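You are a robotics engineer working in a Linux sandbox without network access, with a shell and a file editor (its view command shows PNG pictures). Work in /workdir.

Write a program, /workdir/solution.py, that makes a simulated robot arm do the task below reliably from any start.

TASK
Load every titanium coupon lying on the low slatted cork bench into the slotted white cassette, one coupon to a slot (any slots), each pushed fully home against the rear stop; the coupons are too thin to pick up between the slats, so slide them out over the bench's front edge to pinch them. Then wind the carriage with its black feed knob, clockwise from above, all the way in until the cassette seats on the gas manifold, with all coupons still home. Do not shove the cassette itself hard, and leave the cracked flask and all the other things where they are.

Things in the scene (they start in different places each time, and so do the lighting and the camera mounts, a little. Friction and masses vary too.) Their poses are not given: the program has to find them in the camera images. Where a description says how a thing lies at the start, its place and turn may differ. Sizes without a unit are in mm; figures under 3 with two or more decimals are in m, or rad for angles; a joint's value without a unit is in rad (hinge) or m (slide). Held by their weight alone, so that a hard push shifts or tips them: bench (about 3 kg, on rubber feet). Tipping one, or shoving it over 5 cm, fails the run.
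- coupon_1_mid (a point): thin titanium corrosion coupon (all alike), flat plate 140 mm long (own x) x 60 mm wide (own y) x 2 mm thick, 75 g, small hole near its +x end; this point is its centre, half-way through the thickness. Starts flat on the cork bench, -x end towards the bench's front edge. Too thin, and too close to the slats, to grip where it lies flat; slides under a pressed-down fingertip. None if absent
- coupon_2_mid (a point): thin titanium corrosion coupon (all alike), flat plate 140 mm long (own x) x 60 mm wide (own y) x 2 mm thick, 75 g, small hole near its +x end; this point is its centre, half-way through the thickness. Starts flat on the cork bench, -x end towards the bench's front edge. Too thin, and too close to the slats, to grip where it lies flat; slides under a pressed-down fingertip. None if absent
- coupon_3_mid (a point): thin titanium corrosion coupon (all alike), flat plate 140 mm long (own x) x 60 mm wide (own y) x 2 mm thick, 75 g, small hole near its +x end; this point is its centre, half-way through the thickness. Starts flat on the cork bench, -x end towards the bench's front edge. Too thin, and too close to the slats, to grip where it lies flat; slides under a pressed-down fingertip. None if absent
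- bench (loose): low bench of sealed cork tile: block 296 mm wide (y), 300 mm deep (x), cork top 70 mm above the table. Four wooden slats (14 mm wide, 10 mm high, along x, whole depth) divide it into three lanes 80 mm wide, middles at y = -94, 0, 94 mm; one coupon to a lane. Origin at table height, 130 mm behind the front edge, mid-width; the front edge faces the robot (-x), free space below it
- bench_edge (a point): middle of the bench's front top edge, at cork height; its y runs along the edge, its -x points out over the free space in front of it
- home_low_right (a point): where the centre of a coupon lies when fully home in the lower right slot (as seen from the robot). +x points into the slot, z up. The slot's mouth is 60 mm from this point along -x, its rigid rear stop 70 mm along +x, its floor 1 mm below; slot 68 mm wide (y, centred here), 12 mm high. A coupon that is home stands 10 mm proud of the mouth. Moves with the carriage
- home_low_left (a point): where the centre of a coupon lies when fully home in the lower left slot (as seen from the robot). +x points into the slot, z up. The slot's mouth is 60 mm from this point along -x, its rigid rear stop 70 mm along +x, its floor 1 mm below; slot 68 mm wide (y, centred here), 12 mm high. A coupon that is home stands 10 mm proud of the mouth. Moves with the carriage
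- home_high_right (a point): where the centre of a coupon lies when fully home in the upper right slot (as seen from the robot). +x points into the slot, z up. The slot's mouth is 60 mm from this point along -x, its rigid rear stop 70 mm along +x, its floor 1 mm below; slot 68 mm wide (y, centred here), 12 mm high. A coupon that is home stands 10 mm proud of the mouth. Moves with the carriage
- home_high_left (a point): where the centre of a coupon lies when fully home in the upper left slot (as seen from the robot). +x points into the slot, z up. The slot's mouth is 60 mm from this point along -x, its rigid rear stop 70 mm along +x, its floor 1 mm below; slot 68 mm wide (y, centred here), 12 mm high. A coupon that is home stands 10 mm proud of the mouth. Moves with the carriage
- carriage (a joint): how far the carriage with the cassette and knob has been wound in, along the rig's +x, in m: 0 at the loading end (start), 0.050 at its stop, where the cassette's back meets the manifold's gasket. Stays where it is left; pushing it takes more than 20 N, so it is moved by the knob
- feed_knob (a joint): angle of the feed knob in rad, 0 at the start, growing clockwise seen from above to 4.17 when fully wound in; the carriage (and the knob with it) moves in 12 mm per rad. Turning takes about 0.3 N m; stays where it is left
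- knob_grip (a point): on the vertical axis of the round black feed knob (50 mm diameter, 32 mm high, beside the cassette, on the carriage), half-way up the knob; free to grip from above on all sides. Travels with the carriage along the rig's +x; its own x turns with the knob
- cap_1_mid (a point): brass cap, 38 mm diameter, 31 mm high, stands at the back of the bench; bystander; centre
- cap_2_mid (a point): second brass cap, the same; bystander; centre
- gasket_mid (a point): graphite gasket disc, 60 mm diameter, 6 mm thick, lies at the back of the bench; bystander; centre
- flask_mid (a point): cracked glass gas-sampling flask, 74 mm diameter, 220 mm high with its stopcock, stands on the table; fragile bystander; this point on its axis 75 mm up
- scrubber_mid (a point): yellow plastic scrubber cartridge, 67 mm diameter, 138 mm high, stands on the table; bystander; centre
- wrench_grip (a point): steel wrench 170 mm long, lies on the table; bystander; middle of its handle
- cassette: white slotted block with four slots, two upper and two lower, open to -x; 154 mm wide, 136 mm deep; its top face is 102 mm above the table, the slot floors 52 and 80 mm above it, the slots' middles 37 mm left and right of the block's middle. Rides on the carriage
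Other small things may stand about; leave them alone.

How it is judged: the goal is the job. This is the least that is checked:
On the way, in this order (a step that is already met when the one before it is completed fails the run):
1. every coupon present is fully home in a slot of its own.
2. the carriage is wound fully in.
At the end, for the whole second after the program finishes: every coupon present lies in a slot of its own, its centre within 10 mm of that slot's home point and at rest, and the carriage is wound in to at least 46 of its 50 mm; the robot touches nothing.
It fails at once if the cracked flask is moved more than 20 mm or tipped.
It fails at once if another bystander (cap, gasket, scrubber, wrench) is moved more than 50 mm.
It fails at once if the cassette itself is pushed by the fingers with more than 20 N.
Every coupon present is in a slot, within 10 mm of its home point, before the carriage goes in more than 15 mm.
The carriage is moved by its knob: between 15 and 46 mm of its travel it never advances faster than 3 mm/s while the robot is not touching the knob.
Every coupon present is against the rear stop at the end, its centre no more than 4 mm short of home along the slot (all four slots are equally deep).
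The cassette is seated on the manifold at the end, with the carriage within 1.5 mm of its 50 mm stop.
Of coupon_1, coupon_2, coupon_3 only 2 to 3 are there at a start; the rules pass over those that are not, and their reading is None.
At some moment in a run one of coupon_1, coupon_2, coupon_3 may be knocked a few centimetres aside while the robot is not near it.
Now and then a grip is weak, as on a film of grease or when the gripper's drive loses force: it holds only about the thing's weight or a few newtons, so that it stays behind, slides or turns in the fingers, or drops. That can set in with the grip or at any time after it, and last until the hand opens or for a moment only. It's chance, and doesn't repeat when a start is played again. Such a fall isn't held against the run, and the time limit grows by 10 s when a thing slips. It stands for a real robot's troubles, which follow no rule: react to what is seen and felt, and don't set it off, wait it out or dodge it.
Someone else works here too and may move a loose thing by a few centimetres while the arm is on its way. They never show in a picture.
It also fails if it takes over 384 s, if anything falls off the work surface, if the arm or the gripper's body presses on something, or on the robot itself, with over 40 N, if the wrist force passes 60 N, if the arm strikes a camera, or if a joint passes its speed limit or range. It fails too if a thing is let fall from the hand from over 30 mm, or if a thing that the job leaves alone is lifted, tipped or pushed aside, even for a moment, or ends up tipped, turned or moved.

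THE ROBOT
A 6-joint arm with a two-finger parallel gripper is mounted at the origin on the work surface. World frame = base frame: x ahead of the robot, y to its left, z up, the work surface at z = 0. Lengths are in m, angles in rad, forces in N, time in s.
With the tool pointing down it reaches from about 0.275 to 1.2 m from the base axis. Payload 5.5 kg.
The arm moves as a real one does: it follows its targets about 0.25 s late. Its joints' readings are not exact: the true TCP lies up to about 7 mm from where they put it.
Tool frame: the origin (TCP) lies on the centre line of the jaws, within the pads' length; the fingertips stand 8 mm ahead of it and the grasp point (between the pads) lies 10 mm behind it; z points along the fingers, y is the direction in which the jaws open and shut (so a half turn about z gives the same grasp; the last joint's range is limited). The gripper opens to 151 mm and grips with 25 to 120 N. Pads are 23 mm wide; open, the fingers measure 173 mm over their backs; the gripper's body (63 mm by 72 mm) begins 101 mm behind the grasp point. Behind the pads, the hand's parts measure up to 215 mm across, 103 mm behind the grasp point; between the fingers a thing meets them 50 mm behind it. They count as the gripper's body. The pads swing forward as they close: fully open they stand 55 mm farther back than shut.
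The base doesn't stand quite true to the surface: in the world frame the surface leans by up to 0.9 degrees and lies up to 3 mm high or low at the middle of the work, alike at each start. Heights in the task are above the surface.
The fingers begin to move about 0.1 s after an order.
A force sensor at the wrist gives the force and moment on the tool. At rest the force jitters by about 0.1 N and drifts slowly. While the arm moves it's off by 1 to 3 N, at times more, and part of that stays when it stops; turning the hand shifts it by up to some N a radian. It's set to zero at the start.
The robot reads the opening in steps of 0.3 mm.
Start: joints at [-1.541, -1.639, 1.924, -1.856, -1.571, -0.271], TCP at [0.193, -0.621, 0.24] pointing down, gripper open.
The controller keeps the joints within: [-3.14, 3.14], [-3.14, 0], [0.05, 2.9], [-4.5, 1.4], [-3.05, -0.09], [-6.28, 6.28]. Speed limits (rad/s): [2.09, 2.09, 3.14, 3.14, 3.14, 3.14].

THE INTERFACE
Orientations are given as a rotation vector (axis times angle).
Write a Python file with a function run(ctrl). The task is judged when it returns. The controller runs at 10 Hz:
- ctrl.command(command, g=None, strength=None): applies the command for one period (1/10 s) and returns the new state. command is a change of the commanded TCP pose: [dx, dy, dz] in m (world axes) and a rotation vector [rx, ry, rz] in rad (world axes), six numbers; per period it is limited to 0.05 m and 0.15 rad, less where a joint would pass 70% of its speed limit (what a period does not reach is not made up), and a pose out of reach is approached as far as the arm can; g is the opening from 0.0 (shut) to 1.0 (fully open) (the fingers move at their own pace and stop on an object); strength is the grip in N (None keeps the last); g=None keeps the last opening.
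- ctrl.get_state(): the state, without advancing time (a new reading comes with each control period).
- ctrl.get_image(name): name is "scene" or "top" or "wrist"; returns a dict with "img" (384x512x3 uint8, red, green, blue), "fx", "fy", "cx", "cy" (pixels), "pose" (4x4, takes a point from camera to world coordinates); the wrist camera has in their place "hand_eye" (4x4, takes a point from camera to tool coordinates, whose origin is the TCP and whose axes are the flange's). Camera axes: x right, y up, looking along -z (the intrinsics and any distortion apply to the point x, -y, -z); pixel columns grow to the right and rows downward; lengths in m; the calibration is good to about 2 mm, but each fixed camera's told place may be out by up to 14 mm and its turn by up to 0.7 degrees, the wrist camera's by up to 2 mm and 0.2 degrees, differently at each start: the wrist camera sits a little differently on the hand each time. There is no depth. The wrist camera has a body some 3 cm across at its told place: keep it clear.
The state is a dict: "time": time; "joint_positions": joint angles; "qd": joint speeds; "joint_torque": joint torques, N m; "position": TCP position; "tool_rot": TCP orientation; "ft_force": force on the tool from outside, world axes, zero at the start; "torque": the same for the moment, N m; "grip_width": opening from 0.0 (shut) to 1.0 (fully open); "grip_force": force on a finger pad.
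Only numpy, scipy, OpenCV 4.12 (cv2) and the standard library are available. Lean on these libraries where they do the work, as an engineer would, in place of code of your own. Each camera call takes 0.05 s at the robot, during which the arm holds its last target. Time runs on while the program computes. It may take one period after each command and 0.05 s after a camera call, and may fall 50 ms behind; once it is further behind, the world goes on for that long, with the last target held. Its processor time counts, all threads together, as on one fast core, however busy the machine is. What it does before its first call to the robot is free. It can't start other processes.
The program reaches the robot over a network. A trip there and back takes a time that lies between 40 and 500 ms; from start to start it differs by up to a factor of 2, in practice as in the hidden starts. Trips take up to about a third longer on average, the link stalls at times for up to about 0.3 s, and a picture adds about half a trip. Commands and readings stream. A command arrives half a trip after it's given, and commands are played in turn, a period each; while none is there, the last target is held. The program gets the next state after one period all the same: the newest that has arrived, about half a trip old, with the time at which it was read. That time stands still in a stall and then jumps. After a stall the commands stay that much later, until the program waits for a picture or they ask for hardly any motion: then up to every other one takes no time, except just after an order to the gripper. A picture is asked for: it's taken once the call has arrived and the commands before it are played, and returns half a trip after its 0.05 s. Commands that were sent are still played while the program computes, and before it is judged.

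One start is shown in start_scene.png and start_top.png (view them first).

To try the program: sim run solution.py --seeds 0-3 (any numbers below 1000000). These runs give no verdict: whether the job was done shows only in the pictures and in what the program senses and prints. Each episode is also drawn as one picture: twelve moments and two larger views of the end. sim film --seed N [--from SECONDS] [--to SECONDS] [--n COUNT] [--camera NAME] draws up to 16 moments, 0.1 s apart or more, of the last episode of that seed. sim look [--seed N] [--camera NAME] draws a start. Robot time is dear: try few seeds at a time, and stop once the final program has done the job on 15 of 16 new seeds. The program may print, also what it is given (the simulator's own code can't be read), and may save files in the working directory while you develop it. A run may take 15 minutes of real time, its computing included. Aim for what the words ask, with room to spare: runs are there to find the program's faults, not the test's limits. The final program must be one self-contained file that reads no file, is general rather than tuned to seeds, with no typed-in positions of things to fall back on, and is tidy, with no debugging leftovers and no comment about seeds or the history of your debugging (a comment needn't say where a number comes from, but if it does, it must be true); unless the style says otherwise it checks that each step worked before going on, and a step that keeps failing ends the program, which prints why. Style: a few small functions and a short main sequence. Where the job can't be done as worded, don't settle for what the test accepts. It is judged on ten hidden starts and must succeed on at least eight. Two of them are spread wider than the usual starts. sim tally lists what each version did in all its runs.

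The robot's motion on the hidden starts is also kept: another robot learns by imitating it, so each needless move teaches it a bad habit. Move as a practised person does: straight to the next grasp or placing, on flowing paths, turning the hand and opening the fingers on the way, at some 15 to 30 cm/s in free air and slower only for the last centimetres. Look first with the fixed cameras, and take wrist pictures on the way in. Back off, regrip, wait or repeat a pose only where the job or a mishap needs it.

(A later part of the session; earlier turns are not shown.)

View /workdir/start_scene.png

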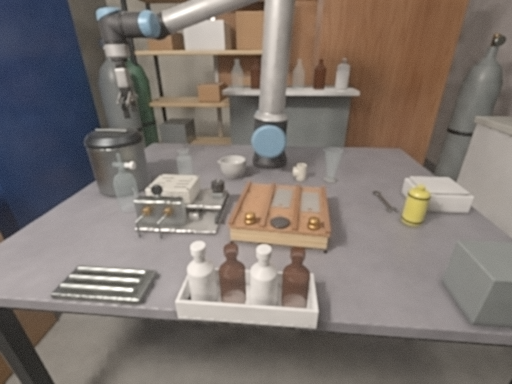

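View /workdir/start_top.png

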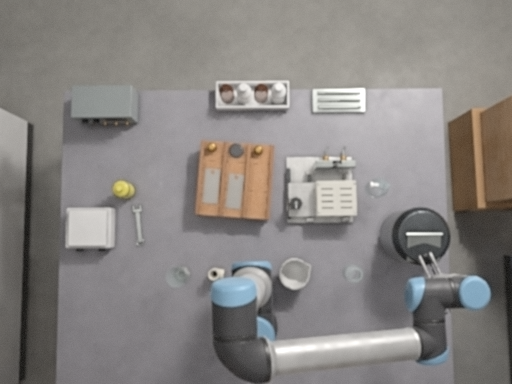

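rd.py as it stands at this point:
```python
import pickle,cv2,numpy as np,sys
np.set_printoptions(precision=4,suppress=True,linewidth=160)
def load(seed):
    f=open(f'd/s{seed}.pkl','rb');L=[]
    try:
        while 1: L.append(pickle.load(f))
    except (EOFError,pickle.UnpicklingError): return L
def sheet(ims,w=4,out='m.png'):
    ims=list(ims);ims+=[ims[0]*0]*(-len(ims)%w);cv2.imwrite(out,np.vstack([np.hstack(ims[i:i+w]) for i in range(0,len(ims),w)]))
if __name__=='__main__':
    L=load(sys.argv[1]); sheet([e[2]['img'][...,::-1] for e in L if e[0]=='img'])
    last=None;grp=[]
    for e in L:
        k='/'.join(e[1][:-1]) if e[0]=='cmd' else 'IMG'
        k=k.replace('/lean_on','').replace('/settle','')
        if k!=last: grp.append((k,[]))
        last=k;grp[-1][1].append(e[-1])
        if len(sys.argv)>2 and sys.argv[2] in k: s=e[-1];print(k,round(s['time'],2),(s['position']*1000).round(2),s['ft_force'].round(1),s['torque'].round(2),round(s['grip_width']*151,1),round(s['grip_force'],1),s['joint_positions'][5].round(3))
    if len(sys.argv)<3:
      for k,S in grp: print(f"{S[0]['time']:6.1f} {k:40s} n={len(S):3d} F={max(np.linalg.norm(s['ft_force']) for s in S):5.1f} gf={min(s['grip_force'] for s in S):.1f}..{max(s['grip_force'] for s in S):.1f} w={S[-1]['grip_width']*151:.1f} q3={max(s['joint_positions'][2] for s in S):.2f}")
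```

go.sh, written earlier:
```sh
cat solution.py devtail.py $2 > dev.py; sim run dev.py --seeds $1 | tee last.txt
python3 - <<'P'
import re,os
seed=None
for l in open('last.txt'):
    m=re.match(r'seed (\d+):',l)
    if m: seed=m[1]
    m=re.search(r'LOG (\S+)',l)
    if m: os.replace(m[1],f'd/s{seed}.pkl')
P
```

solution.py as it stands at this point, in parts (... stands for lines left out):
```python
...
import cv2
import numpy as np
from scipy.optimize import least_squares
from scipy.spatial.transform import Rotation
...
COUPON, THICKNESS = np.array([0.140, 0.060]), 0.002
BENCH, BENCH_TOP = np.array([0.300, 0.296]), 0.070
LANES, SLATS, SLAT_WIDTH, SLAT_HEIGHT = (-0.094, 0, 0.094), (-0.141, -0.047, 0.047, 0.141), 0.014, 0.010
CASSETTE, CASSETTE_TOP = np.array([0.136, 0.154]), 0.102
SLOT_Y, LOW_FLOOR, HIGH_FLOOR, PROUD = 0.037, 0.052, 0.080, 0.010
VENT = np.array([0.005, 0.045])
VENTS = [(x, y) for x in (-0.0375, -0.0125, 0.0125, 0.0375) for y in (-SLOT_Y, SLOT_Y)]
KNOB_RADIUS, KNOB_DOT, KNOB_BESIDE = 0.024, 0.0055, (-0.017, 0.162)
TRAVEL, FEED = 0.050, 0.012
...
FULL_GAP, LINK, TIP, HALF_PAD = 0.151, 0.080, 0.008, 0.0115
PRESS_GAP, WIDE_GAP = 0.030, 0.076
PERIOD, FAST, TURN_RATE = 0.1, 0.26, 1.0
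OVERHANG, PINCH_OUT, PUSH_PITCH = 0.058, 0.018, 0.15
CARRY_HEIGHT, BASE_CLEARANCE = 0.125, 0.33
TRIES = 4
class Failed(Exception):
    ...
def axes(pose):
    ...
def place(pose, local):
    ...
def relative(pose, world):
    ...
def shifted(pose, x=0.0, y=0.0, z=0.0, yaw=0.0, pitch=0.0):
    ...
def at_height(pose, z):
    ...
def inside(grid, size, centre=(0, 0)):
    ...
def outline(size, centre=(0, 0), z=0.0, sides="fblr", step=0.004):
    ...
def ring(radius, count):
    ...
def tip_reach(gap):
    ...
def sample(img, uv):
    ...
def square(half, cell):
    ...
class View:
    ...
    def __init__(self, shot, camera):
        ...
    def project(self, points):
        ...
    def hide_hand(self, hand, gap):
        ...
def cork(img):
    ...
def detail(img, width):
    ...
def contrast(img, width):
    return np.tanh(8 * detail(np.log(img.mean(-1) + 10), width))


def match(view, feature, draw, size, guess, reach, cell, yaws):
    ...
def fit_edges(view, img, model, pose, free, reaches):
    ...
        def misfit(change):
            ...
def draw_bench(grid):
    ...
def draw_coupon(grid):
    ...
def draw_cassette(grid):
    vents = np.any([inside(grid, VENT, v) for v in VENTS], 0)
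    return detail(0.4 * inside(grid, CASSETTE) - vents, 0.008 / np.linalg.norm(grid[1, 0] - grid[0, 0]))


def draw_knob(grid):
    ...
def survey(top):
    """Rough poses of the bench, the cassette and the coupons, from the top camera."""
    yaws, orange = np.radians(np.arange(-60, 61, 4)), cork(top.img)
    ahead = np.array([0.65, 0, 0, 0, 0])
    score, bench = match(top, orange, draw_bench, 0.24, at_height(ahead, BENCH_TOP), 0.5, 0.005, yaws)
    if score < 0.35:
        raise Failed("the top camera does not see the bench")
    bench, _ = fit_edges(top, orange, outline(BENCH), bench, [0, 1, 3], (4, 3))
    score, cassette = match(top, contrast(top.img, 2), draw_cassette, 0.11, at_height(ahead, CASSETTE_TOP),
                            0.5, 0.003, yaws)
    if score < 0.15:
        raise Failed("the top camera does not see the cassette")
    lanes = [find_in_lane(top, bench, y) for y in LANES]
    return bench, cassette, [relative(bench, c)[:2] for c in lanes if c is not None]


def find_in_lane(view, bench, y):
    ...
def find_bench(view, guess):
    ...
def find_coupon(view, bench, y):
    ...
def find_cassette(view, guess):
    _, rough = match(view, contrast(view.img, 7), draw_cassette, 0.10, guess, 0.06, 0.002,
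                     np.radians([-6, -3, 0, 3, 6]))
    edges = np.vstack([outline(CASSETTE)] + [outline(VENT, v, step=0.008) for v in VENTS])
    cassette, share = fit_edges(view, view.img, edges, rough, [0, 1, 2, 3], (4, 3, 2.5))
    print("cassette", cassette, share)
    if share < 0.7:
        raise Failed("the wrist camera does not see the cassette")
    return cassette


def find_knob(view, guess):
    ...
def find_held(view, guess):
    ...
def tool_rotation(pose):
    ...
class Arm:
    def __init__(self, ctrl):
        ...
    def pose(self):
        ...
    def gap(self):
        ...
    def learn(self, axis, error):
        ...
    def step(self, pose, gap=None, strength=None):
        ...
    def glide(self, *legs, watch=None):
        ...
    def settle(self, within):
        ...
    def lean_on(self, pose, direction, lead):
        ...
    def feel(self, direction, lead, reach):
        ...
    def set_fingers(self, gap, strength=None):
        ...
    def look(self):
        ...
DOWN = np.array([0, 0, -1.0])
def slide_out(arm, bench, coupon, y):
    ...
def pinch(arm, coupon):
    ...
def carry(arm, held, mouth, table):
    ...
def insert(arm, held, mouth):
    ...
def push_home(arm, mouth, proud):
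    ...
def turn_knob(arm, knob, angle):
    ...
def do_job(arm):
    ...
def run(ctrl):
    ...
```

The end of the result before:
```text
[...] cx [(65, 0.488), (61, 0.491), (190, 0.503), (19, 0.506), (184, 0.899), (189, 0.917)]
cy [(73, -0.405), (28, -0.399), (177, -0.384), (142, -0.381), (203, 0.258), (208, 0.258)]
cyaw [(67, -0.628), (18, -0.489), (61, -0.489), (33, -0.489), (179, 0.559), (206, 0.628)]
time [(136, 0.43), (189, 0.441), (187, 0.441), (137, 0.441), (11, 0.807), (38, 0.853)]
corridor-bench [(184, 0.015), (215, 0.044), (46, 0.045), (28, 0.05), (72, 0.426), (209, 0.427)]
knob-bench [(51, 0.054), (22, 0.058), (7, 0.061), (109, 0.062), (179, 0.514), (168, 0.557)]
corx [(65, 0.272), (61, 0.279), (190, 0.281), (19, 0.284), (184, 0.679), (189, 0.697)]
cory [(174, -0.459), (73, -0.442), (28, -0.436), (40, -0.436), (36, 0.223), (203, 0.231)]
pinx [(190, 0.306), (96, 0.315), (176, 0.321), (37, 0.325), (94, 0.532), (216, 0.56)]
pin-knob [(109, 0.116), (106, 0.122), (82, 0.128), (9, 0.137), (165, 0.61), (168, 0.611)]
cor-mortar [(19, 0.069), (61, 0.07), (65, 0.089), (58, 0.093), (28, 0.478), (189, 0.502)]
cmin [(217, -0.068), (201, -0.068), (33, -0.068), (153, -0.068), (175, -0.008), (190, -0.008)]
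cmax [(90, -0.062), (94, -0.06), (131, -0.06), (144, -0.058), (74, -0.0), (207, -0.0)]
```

```bash
cd /workdir; cat > a8.py <<'E'
from solution import *
import pickle,time
top=pickle.load(open('d/e1.pkl','rb'))[0]
yaws=np.radians(np.arange(-60,61,4));ahead=np.array([.65,0,.102,0,0])
def zm(f):
    def g(grid):
        p=f(grid); return p
    return g
def rig(grid):
    vents = np.any([inside(grid, VENT, v) for v in VENTS], 0)
    knob=np.linalg.norm(grid[...,:2]-KNOB_BESIDE,axis=-1)<KNOB_RADIUS
    return detail(0.4*inside(grid,CASSETTE)-vents-knob,2.7)
def feat(v,gain):
    return np.tanh(gain*detail(np.log(v.img.mean(-1)+10),2))
for name,d,size,gain in (('plain',draw_cassette,.11,8),('rig',rig,.2,8),('rig20',rig,.2,20)):
  M=[]
  for s in list(range(0,220,4))+[189,46,215,73,174]:
    img=cv2.imread(f'looks/top_{s}.png'); v=View({**top,'img':img[...,::-1]},top['pose'])
    f=feat(v,gain);t=time.process_time()
    sc,c=match(v,f,d,size,ahead,.45,.003,yaws);t=time.process_time()-t
    cv2.circle(v.clear,tuple(v.project(c[:3]).astype(int)),22,0,-1)
    s2,c2=match(v,f,d,size,ahead,.45,.003,yaws)
    M.append((round(sc/s2,2),s,round(sc,2),c[:2].round(2).tolist()))
  print(name,t,sorted(M)[:6],min(m[2] for m in M))
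E
python3 a8.py; python3 -c "
import cv2,numpy as np
cv2.imwrite('m.png',np.vstack([np.hstack([cv2.resize(cv2.imread(f'looks/top_{s}.png')[60:310,90:470],None,fx=1.5,fy=1.5) for s in r]) for r in ((184,189,28),(46,215,174),(190,19,65))]))"
```

View /workdir/m.png

```text
plain 0.28064221399999667 [(1.02, 28, 0.31, [0.87, -0.4]), (1.02, 184, 0.32, [0.9, -0.31]), (1.06, 152, 0.32, [0.57, -0.25]), (1.08, 189, 0.35, [0.92, -0.34]), (1.14, 4, 0.3, [0.55, 0.17]), (1.14, 148, 0.33, [0.55, -0.21])] 0.22
rig 0.37769643700001154 [(1.16, 189, 0.33, [0.6, 0.18]), (1.21, 28, 0.3, [0.67, 0.18]), (1.23, 184, 0.32, [0.58, 0.07]), (1.26, 152, 0.31, [0.57, -0.25]), (1.36, 36, 0.3, [0.61, 0.25]), (1.43, 160, 0.33, [0.62, -0.29])] 0.25
rig20 0.41031408399999236 [(1.25, 189, 0.55, [0.6, 0.18]), (1.32, 28, 0.51, [0.67, 0.18]), (1.37, 152, 0.53, [0.57, -0.25]), (1.37, 184, 0.55, [0.58, 0.07]), (1.45, 36, 0.51, [0.61, 0.25]), (1.52, 160, 0.56, [0.62, -0.29])] 0.43
```

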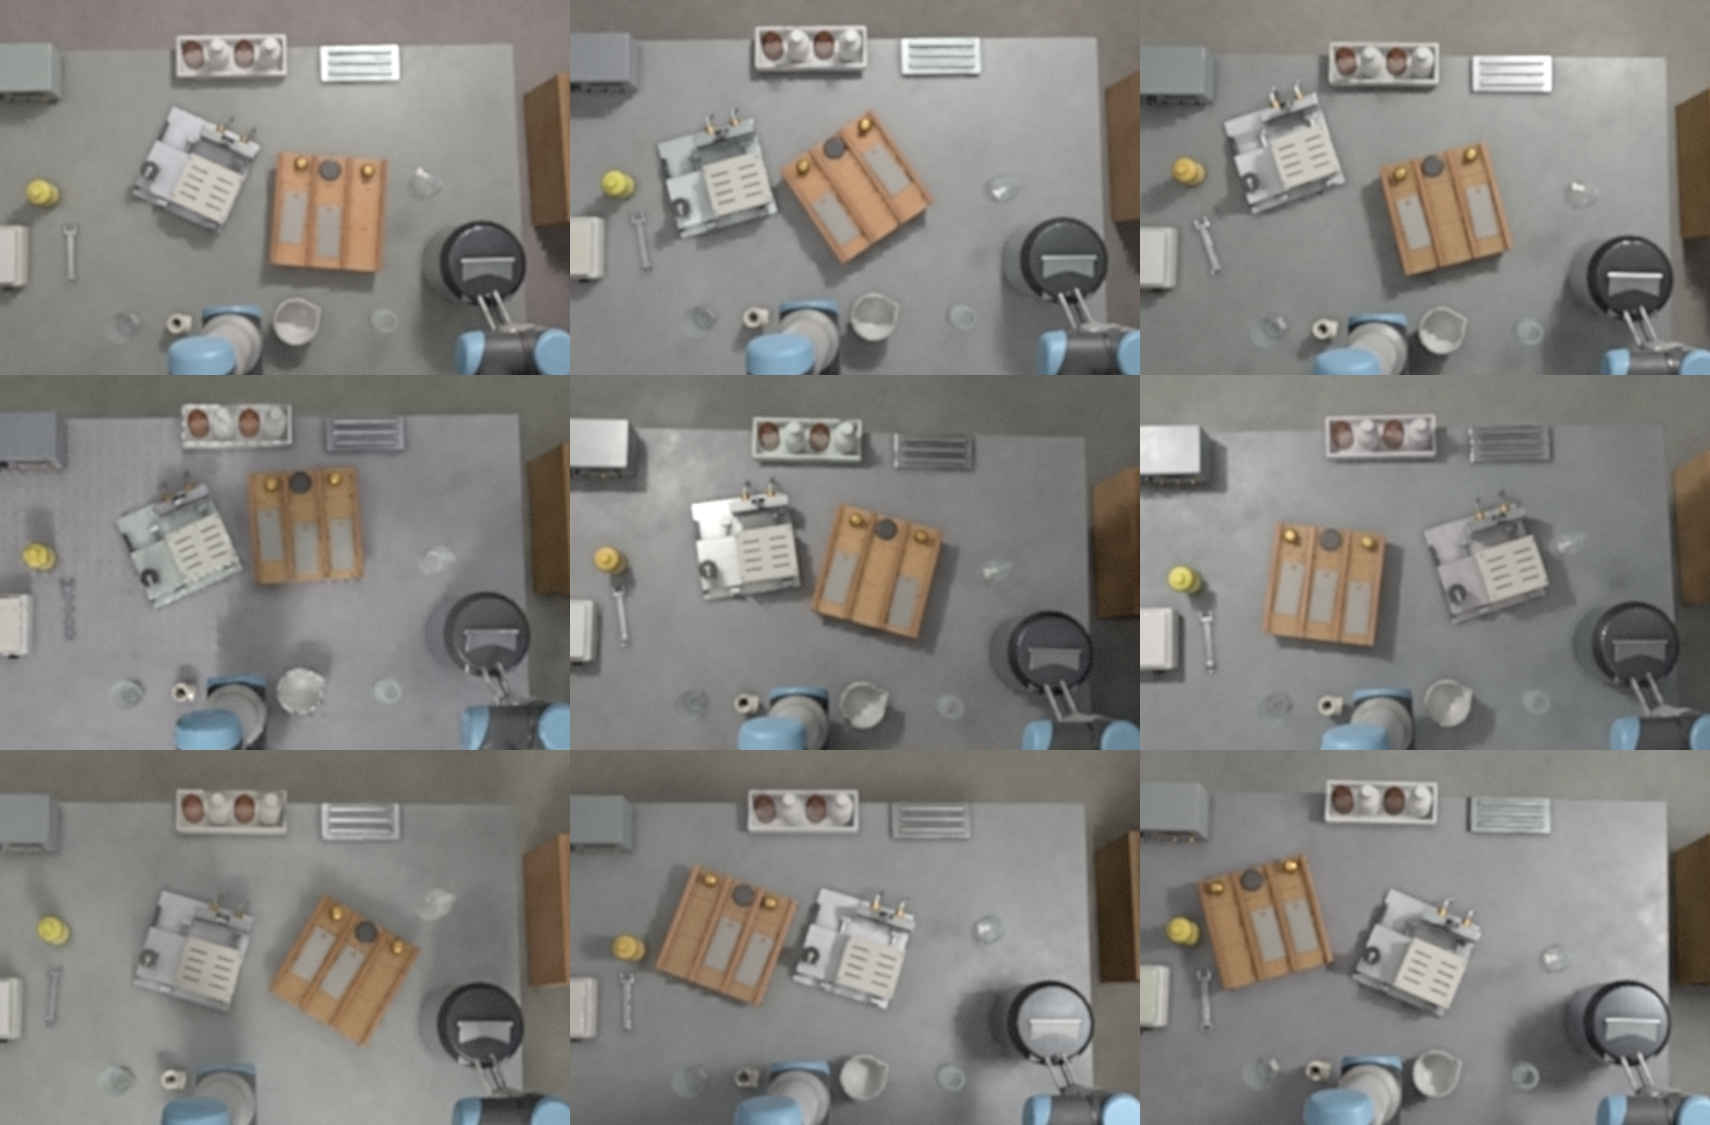

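```bash
cd /workdir; python3 - <<'E'
s=open('solution.py').read()
s=s.replace("np.tanh(8 * detail","np.tanh(20 * detail")
s=s.replace("""    return detail(0.4 * inside(grid, CASSETTE) - vents, 0.008""","""    knob = np.linalg.norm(grid[..., :2] - KNOB_BESIDE, axis=-1) < KNOB_RADIUS
    return detail(0.4 * inside(grid, CASSETTE) - vents - knob, 0.008""")
s=s.replace("draw_cassette, 0.11,","draw_cassette, 0.2,").replace("draw_cassette, 0.10,","draw_cassette, 0.2,").replace("0.5, 0.003, yaws","0.45, 0.003, yaws").replace("score < 0.15","score < 0.3")
open('solution.py','w').write(s)
E
bash go.sh 0; python3 rd.py 0
```

View /workdir/m.png

```text
seed 0: stopped at 53.52 s: the force at the wrist passed 60 N (53.52 s, 0.53 s of it while the program computed)
  peaks (forces smoothed over 0.04 s; joint_speed as a share of its limit): {'wrist_N': 60.07, 'joint_speed': 0.39}; upsets: ['coupon_2 knocked at 52.8 s']
  printed:
    LOG d/log_2248617.pkl
    cassette [ 0.5265  0.1466  0.1098 -0.1787  0.    ] 0.97265625
    bench [ 0.5974 -0.1353  0.0778 -0.2086  0.    ] 0.5714285714285714
    coupon [ 0.5352 -0.1218  0.0819 -0.1553  0.    ] [-0.0637  0.0003  0.0041] 0.974025974025974
    learn 2 -0.0047825926755907565
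    held [ 0.4635 -0.107   0.0984 -0.2086  0.0094] [ 0.0012 -0.     -0.0037] 1.0
    held [ 0.3695  0.137   0.1409 -0.1787  0.0019] [ 0.0002  0.     -0.0009] 0.9107142857142857
    learn 1 -2.3825638106602012e-05
    learn 0 -0.0056971357966425695
    bench [ 0.5972 -0.136   0.0778 -0.2098  0.    ] 0.8780487804878049
    coupon [ 0.5448 -0.2234  0.082  -0.277   0.    ] [-0.0331 -0.0965  0.0042] 0.9866666666666667
    learn 2 -0.0005564203693144022
    held [ 0.4438 -0.2     0.0993 -0.2098  0.005 ] [ 0.0013 -0.0006 -0.0033] 1.0
    held [ 0.3694  0.137   0.1414 -0.1787  0.0056] [ 0.0001  0.0001 -0.0013] 0.8620689655172413
    learn 1 0.0005406614720940888
    learn 0 -0.003084701180224726
    knob [ 0.5378  0.3072  0.1098 -0.1787  0.    ] 0.59375
    turned 0.74 4.166666666666667
seed 0 drawn, picture: /workdir/pics/film_6_0.png
1 run
   0.2 IMG                                      n=  1 F=  0.0 gf=0.0..0.0 w=150.9 q3=1.92
   0.7 glide                                    n= 35 F=  2.5 gf=0.0..0.0 w=29.9 q3=2.19
   4.2 look                                     n=  5 F=  2.3 gf=0.0..0.0 w=29.9 q3=2.14
   4.9 IMG                                      n=  1 F=  0.7 gf=0.0..0.0 w=29.9 q3=2.12
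   5.0 glide                                    n= 13 F=  2.6 gf=0.0..0.0 w=29.9 q3=2.21
   6.4 look                                     n=  5 F=  3.1 gf=0.0..0.0 w=29.9 q3=2.22
   7.1 IMG                                      n=  1 F=  1.0 gf=0.0..0.0 w=29.9 q3=2.22
   7.3 slide_out/glide                          n= 10 F=  2.3 gf=0.0..0.0 w=29.9 q3=2.22
   8.3 slide_out/feel                           n= 62 F=  4.0 gf=0.0..1.6 w=29.9 q3=2.25
  14.5 slide_out                                n= 18 F= 14.2 gf=2.6..6.4 w=29.9 q3=2.36
  16.2 pinch/glide                              n= 10 F=  8.9 gf=0.0..4.1 w=76.0 q3=2.40
  17.3 pinch                                    n=  4 F=  1.9 gf=0.0..0.0 w=76.0 q3=2.45
  17.6 pinch/set_fingers                        n=  5 F=  5.8 gf=0.0..41.2 w=57.8 q3=2.45
  18.1 pinch/glide                              n=  5 F=  6.2 gf=41.3..42.4 w=57.8 q3=2.45
  18.6 pinch/look                               n=  3 F=  2.1 gf=42.4..42.4 w=57.8 q3=2.44
  19.2 IMG                                      n=  1 F=  1.0 gf=42.4..42.4 w=57.8 q3=2.43
  19.3 carry/glide                              n= 16 F=  2.6 gf=42.4..42.4 w=57.8 q3=2.48
  20.9 carry/look                               n=  5 F=  2.3 gf=42.4..42.4 w=57.8 q3=2.47
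  21.6 IMG                                      n=  1 F=  1.3 gf=42.4..42.4 w=57.8 q3=2.46
  21.7 insert/glide                             n= 25 F=  2.2 gf=42.4..42.4 w=57.8 q3=2.56
  24.1 insert                                   n=  5 F=  2.2 gf=42.4..42.4 w=57.8 q3=2.51
  24.7 insert/set_fingers                       n=  5 F=  1.5 gf=0.0..42.4 w=69.8 q3=2.46
  25.2 push_home/glide                          n= 18 F=  2.5 gf=0.0..42.3 w=57.0 q3=2.63
  26.9 push_home/feel                           n=  6 F=  1.6 gf=42.3..42.4 w=57.0 q3=2.60
  27.6 glide                                    n= 22 F= 52.5 gf=0.0..54.0 w=29.9 q3=2.57
  29.8 look                                     n=  6 F=  2.1 gf=0.0..0.0 w=29.9 q3=2.24
  30.7 IMG                                      n=  1 F=  0.6 gf=0.0..0.0 w=29.9 q3=2.16
  30.9 slide_out/glide                          n= 10 F=  2.2 gf=0.0..0.0 w=29.9 q3=2.17
  31.8 slide_out/feel                           n= 24 F=  5.6 gf=0.0..2.3 w=29.9 q3=2.19
  34.3 slide_out                                n= 22 F= 12.2 gf=2.8..5.5 w=29.9 q3=2.35
  36.5 pinch/glide                              n= 10 F=  9.1 gf=0.0..4.4 w=76.0 q3=2.39
  37.5 pinch                                    n=  5 F=  1.7 gf=0.0..0.0 w=76.0 q3=2.44
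  38.0 pinch/set_fingers                        n=  5 F=  4.5 gf=0.0..41.5 w=57.8 q3=2.44
  38.5 pinch/glide                              n=  4 F=  4.4 gf=41.5..42.3 w=57.8 q3=2.44
  38.8 pinch/look                               n=  4 F=  1.9 gf=42.4..42.4 w=57.8 q3=2.44
  39.6 IMG                                      n=  1 F=  1.3 gf=42.4..42.4 w=57.8 q3=2.42
  39.7 carry/glide                              n= 19 F=  3.2 gf=42.4..42.4 w=57.8 q3=2.49
  41.5 carry/look                               n=  5 F=  2.1 gf=42.4..42.4 w=57.8 q3=2.48
  42.3 IMG                                      n=  1 F=  1.3 gf=42.4..42.4 w=57.8 q3=2.46
  42.4 insert/glide                             n= 24 F=  2.5 gf=42.4..42.4 w=57.8 q3=2.53
  44.8 insert                                   n=  4 F=  2.0 gf=42.4..42.4 w=57.8 q3=2.45
  45.2 insert/set_fingers                       n=  5 F=  1.5 gf=0.0..42.4 w=68.2 q3=2.43
  45.7 push_home/glide                          n= 18 F=  3.0 gf=0.0..42.1 w=58.1 q3=2.58
  47.5 push_home/feel                           n=  5 F=  1.8 gf=18.2..18.3 w=58.1 q3=2.54
  48.0 glide                                    n= 12 F= 61.9 gf=0.0..52.7 w=76.0 q3=2.53
  49.2 look                                     n=  5 F=  3.5 gf=0.0..0.0 w=76.0 q3=2.31
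  50.0 IMG                                      n=  1 F=  0.6 gf=0.0..0.0 w=76.0 q3=2.21
  50.1 turn_knob/glide                          n= 11 F=  2.2 gf=0.0..0.0 w=76.0 q3=2.21
  51.1 turn_knob                                n=  6 F=  0.9 gf=0.0..0.0 w=76.0 q3=2.17
  51.7 turn_knob/set_fingers                    n=  6 F= 15.3 gf=0.0..39.2 w=48.6 q3=2.17
  52.4 turn_knob                                n= 10 F= 33.3 gf=39.2..43.5 w=48.3 q3=2.17
  53.4 turn_knob/set_fingers                    n=  1 F= 45.4 gf=44.7..44.7 w=48.1 q3=2.16
```

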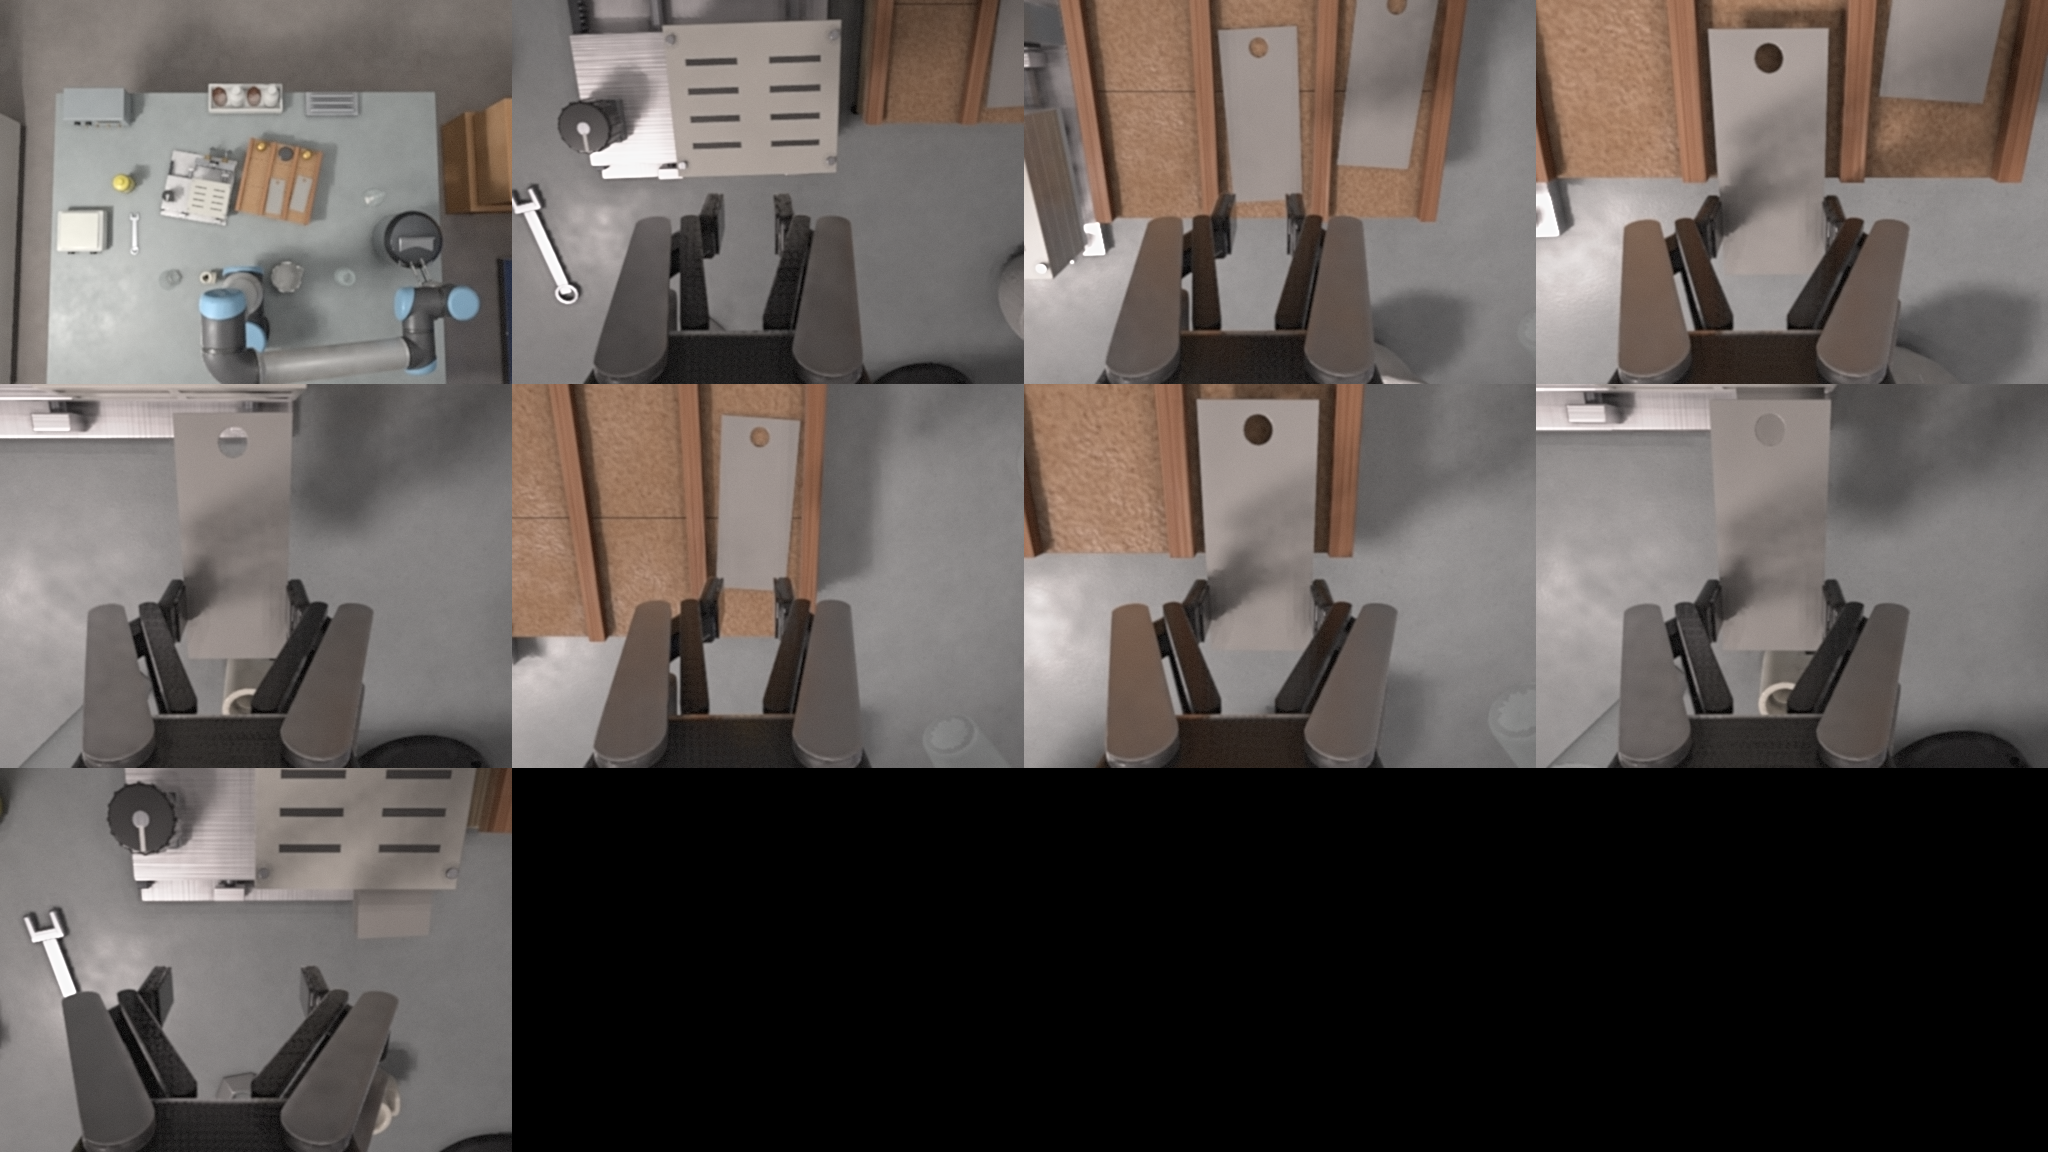

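```bash
cd /workdir; python3 rd.py 0 turn_knob | tail -22; python3 rd.py 0 slide_out | awk 'NR>68 && NR<92'; python3 rd.py 0 pinch | head -28;python3 rd.py 0 push_home | head -20; python3 -c "
from rd import *
I=[e[2]['img'][...,::-1] for e in load(0) if e[0]=='img']
cv2.imwrite('m.png',np.hstack([cv2.resize(i,(600,600),interpolation=cv2.INTER_CUBIC) for i in (I[1][80:180,30:130],I[-1][0:100,90:190],I[2][0:150,170:320])]))"
```

View /workdir/m.png

```text
turn_knob 51.26 [527.78 308.28 107.11] [-0.1  0.1  0.3] [ 0.06 -0.01  0.02] 76.0 0.0 0.419
turn_knob 51.37 [528.59 308.8   98.61] [ 0.1 -0.5 -0.6] [ 0.03 -0.02  0.  ] 76.0 0.0 0.419
turn_knob 51.44 [528.84 308.98  94.12] [ 0.1  0.2 -0.8] [ 0.03 -0.    0.  ] 76.0 0.0 0.419
turn_knob 51.54 [528.99 309.1   90.28] [-0.6  0.2 -0.2] [0.03 0.   0.  ] 76.0 0.0 0.42
turn_knob 51.67 [529.1  309.19  87.96] [-0.7  0.1 -0.2] [ 0.02 -0.    0.  ] 76.0 0.0 0.42
turn_knob/set_fingers 51.73 [529.16 309.2   87.44] [-0.7 -0.3  0. ] [ 0.02 -0.   -0.  ] 76.0 0.0 0.42
turn_knob/set_fingers 51.87 [529.22 309.23  86.79] [-0.4 -0.3 -0.2] [ 0.02 -0.01  0.  ] 76.0 0.0 0.42
turn_knob/set_fingers 51.95 [529.23 309.25  86.65] [-0.6 -0.4 -0.2] [0.01 0.   0.01] 76.0 0.0 0.42
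turn_knob/set_fingers 52.05 [529.24 309.25  86.55] [-0.6 -0.3 -0.5] [ 0.01 -0.   -0.  ] 61.7 0.0 0.42
turn_knob/set_fingers 52.12 [529.22 309.24  86.5 ] [-4.8 -9.3 10.5] [-4.27  1.38 -0.13] 49.7 6.6 0.42
turn_knob/set_fingers 52.23 [529.28 309.01  86.83] [-7.8 -5.4 12. ] [-2.1   2.7  -0.07] 48.6 39.2 0.42
turn_knob 52.36 [529.29 309.    86.84] [-7.8 -5.5 12.1] [-2.09  2.7  -0.08] 48.6 39.2 0.42
turn_knob 52.45 [529.3  308.99  86.83] [-7.8 -5.6 12.3] [-2.09  2.7  -0.07] 48.6 39.2 0.42
turn_knob 52.57 [529.28 309.    86.82] [-7.9 -5.6 12.3] [-2.08  2.74 -0.02] 48.6 39.2 0.42
turn_knob 52.64 [529.32 309.    86.82] [-7.6 -5.3 12.1] [-1.93  2.7   0.17] 48.6 39.2 0.424
turn_knob 52.75 [529.58 309.03  86.86] [-6.4 -3.  10.2] [-1.29  2.24  0.2 ] 48.6 39.5 0.441
turn_knob 52.87 [530.05 309.21  86.86] [-4.   1.4  8.2] [0.33 1.48 0.26] 48.3 39.9 0.479
turn_knob 52.97 [530.75 309.46  86.91] [-2.   6.3  4.7] [2.46 0.45 0.33] 48.3 40.5 0.531
turn_knob 53.06 [531.57 309.73  86.92] [ 1.6 12.3  0.1] [ 4.83 -0.87  0.43] 48.3 41.3 0.592
turn_knob 53.16 [532.69 310.1   87.01] [ 6.9 20.2 -5.3] [ 7.71 -2.74  0.54] 48.3 42.3 0.669
turn_knob 53.27 [534.02 310.51  87.08] [ 13.3  27.5 -13.4] [10.89 -5.13  0.69] 48.3 43.5 0.759
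turn_knob/set_fingers 53.36 [535.23 310.84  87.12] [ 18.6  35.6 -21. ] [13.54 -7.38  0.83] 48.1 44.7 0.839
slide_out/feel 14.07 [ 554.92 -124.93   84.16] [-0.7  0.1  0.2] [0.02 0.01 0.01] 29.9 0.0 -0.377
slide_out/feel 14.18 [ 554.93 -124.95   84.03] [-0.9  0.2  0.1] [0.01 0.01 0.01] 29.9 0.0 -0.377
slide_out/feel 14.28 [ 554.91 -124.92   83.82] [-0.8 -0.   0.1] [0.01 0.01 0.01] 29.9 0.0 -0.377
slide_out/feel 14.36 [ 554.94 -124.93   83.71] [-2.3  0.6  3.3] [0.3  0.58 0.01] 29.9 1.6 -0.377
slide_out 14.46 [ 554.99 -124.99   83.68] [-3.5  1.2  6.7] [0.59 1.17 0.01] 29.9 3.3 -0.377
slide_out 14.54 [ 555.06 -125.     83.62] [-4.5  1.6  9.2] [0.78 1.54 0.  ] 29.9 4.5 -0.377
slide_out 14.68 [ 555.11 -125.05   83.56] [-5.8  2.4 12.7] [ 1.09  2.09 -0.  ] 29.9 6.4 -0.377
slide_out 14.77 [ 555.01 -125.09   83.58] [-2.   1.5  9.9] [ 0.66  0.62 -0.01] 29.9 4.8 -0.377
slide_out 14.85 [ 554.57 -125.02   83.63] [ 1.9 -0.4  5.1] [-0.04 -1.03 -0.01] 29.9 2.6 -0.377
slide_out 14.97 [ 551.99 -124.64   83.65] [ 2.2 -0.3  5.7] [-0.14 -1.13  0.01] 29.9 3.0 -0.377
slide_out 15.06 [ 549.05 -124.08   83.65] [ 2.3 -0.7  6.8] [-0.18 -1.18  0.01] 29.9 3.2 -0.376
slide_out 15.17 [ 543.86 -123.14   83.71] [ 2.  -0.3  6.7] [-0.21 -1.24  0.01] 29.9 3.4 -0.376
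slide_out 15.27 [ 537.8  -122.     83.77] [ 2.9 -0.8  6.5] [-0.2  -1.25  0.  ] 29.9 3.4 -0.376
slide_out 15.35 [ 532.06 -120.91   83.81] [ 3.2 -1.4  6. ] [-0.21 -1.27  0.  ] 29.9 3.5 -0.375
slide_out 15.45 [ 524.65 -119.51   83.89] [ 3.4 -0.2  7.7] [-0.21 -1.32  0.  ] 29.9 3.7 -0.375
slide_out 15.57 [ 515.68 -117.81   83.94] [ 3.6 -1.5  7.5] [-0.24 -1.36  0.  ] 29.9 3.9 -0.375
slide_out 15.66 [ 508.81 -116.51   84.05] [ 4.6 -1.4  7.1] [-0.24 -1.41  0.  ] 29.9 4.0 -0.375
slide_out 15.77 [ 501.29 -115.07   84.11] [ 3.6 -0.8  8.1] [-0.25 -1.43  0.  ] 29.9 4.2 -0.376
slide_out 15.87 [ 495.3  -113.89   84.15] [ 3.4 -0.2  8.1] [-0.24 -1.46  0.01] 29.9 4.3 -0.376
slide_out 15.97 [ 490.18 -112.91   84.21] [ 3.3 -0.2  8.3] [-0.25 -1.48  0.  ] 29.9 4.4 -0.376
slide_out 16.06 [ 487.37 -112.35   84.24] [ 3.7 -1.1  8.6] [-0.25 -1.48 -0.01] 29.9 4.3 -0.377
slide_out 16.14 [ 485.54 -111.99   84.26] [ 3.4 -0.7  8.1] [-0.26 -1.45 -0.  ] 29.9 4.2 -0.377
slide_out/glide 30.9 [ 510.44 -212.93  177.79] [-0.4  0.   0.1] [0.01 0.   0.01] 29.9 0.0 -0.507
pinch/glide 16.24 [ 484.3  -111.74   84.32] [ 3.3 -1.   8.2] [-0.28 -1.44 -0.01] 29.9 4.1 -0.377
pinch/glide 16.38 [ 483.51 -111.57   84.33] [ 2.6 -1.2  7.7] [-0.28 -1.36  0.01] 29.9 3.9 -0.377
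pinch/glide 16.4 [ 483.41 -111.55   84.33] [ 2.5 -1.1  7.8] [-0.28 -1.34 -0.  ] 29.9 3.9 -0.377
pinch/glide 16.57 [ 482.39 -111.1    84.65] [-0.6  0.2 -0.6] [0.02 0.01 0.01] 29.9 0.0 -0.377
pinch/glide 16.66 [ 481.45 -110.74   86.47] [-0.5  0.2 -0.3] [ 0.01 -0.06  0.01] 40.2 0.0 -0.377
pinch/glide 16.77 [ 478.53 -110.21   90.47] [-0.3 -0.1 -0.1] [-0.02 -0.12  0.  ] 57.6 0.0 -0.38
pinch/glide 16.87 [ 472.07 -108.91   94.07] [ 0.7 -0.6  0.6] [-0.02 -0.11 -0.  ] 73.8 0.0 -0.386
pinch/glide 16.98 [ 461.4  -106.72   96.56] [-1.2 -0.2  0.3] [0.   0.02 0.  ] 76.0 0.0 -0.395
pinch/glide 17.07 [ 451.12 -104.57   96.65] [-0.2 -0.6  1.5] [0.04 0.09 0.01] 76.0 0.0 -0.404
pinch/glide 17.16 [ 444.27 -103.11   94.39] [-1.6  0.9  1.2] [ 0.03  0.13 -0.01] 76.0 0.0 -0.411
pinch 17.27 [ 438.25 -101.75   87.96] [-0.5 -0.4  0.2] [0.01 0.07 0.  ] 76.0 0.0 -0.417
pinch 17.38 [ 435.63 -101.14   81.45] [-0.9 -0.5 -1.2] [0.01 0.05 0.01] 76.0 0.0 -0.419
pinch 17.44 [ 434.58 -100.87   77.68] [-1.1 -0.7 -1.4] [-0.    0.04 -0.01] 76.0 0.0 -0.42
pinch 17.57 [ 433.57 -100.64   72.96] [-1.1  0.2 -1.3] [0.   0.03 0.  ] 76.0 0.0 -0.421
pinch/set_fingers 17.65 [ 433.32 -100.56   71.57] [-0.9 -0.  -1.1] [-0.    0.03  0.  ] 76.0 0.0 -0.421
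pinch/set_fingers 17.76 [ 433.17 -100.52   70.52] [-1.3  0.1 -0.5] [0.01 0.03 0.01] 76.0 0.0 -0.421
pinch/set_fingers 17.87 [ 433.1  -100.53   70.05] [-0.9  0.2 -0.3] [0.01 0.02 0.01] 76.0 0.0 -0.421
pinch/set_fingers 17.97 [ 433.09 -100.52   69.87] [-0.9  0.1 -0.4] [0.02 0.01 0.  ] 64.3 0.0 -0.422
pinch/set_fingers 18.06 [ 433.15 -100.55   69.89] [-2.9  1.6  4.7] [0.57 0.75 0.03] 57.8 41.2 -0.422
pinch/glide 18.15 [ 433.17 -100.57   69.91] [-2.9  1.6  5. ] [0.58 0.78 0.03] 57.8 41.3 -0.422
pinch/glide 18.26 [ 433.16 -100.57   69.88] [-3.1  1.7  5.2] [0.61 0.82 0.03] 57.8 41.3 -0.422
pinch/glide 18.34 [ 433.17 -100.57   69.88] [-3.   1.6  5. ] [0.6  0.78 0.03] 57.8 41.3 -0.422
pinch/glide 18.38 [ 433.18 -100.57   69.97] [-2.5  1.5  4.3] [0.49 0.59 0.02] 57.8 41.4 -0.422
pinch/glide 18.57 [ 432.94 -100.43   73.58] [-1.   0.3 -0.7] [0.02 0.03 0.  ] 57.8 42.4 -0.422
pinch/look 18.65 [ 432.98 -100.46   77.05] [-1.1  0.5 -1.7] [0.01 0.04 0.01] 57.8 42.4 -0.422
pinch/look 18.72 [ 433.05 -100.51   80.38] [-0.7  0.  -0.7] [0.01 0.05 0.02] 57.8 42.4 -0.422
pinch/look 18.84 [ 433.15 -100.56   85.38] [-1.   0.6 -0.9] [0.01 0.03 0.  ] 57.8 42.4 -0.422
pinch/glide 36.5 [ 458.76 -203.29   84.18] [ 3.4 -1.1  8.4] [-0.42 -1.53  0.  ] 29.9 4.4 -0.561
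push_home/glide 25.23 [430.34 126.29  56.17] [-1.   0.1 -0.2] [0.03 0.02 0.01] 70.1 0.0 0.066
push_home/glide 25.33 [430.36 126.28  56.18] [-1.2  0.3 -0.2] [0.03 0.02 0.01] 70.1 0.0 0.066
push_home/glide 25.42 [430.37 126.29  56.19] [-1.1  0.3 -0.1] [0.03 0.02 0.01] 70.1 0.0 0.066
push_home/glide 25.52 [429.95 126.41  56.22] [-0.5 -0.2 -0.3] [ 0.02 -0.05  0.01] 70.1 0.0 0.066
push_home/glide 25.63 [426.75 126.93  56.29] [ 0.1 -0.6 -0.2] [-0.01 -0.13  0.01] 70.1 0.0 0.067
push_home/glide 25.73 [420.   128.15  56.54] [-1.1  0.5  0.7] [ 0.02 -0.09  0.01] 70.1 0.0 0.069
push_home/glide 25.78 [415.12 129.04  56.67] [ 0.   0.5 -0.1] [ 0.01 -0.02  0.01] 70.1 0.0 0.071
push_home/glide 25.78 [415.12 129.04  56.67] [ 0.   0.5 -0.1] [ 0.01 -0.02  0.01] 70.1 0.0 0.071
push_home/glide 26.02 [386.58 134.31  57.  ] [-1.7 -0.3 -0.2] [ 0.1   0.42 -0.  ] 57.0 42.2 0.083
push_home/glide 26.09 [380.16 135.47  56.77] [-1.8 -0.6 -0.1] [ 0.11  0.61 -0.  ] 57.0 42.3 0.086
push_home/glide 26.2 [373.52 136.65  56.48] [-1.8 -0.6 -1.7] [0.12 0.62 0.  ] 57.0 42.3 0.089
push_home/glide 26.31 [370.14 137.21  56.16] [-1.2 -0.1 -1.4] [0.13 0.64 0.  ] 57.0 42.3 0.091
push_home/glide 26.43 [370.18 137.18  55.99] [-1.3 -0.8 -1. ] [0.11 0.66 0.  ] 57.0 42.3 0.091
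push_home/glide 26.52 [372.53 136.74  56.  ] [-1.4  0.5 -0.9] [0.13 0.64 0.  ] 57.0 42.3 0.09
push_home/glide 26.63 [378.47 135.71  56.04] [-1.6  0.6 -0.9] [0.13 0.63 0.  ] 57.0 42.3 0.089
push_home/glide 26.73 [384.79 134.54  56.11] [-1.6 -0.6 -0.8] [0.11 0.6  0.01] 57.0 42.3 0.087
push_home/glide 26.79 [389.93 133.62  56.13] [-1.9 -0.1 -0.9] [0.12 0.57 0.  ] 57.0 42.3 0.086
push_home/glide 26.88 [396.68 132.41  56.17] [-1.7 -0.  -0.9] [0.11 0.56 0.  ] 57.0 42.3 0.084
push_home/feel 26.92 [400.05 131.8   56.18] [-0.8  0.5 -1.3] [0.11 0.54 0.01] 57.0 42.3 0.083
push_home/feel 27.13 [415.12 129.04  56.11] [-0.2 -0.1 -0.6] [0.09 0.51 0.  ] 57.0 42.3 0.079
```

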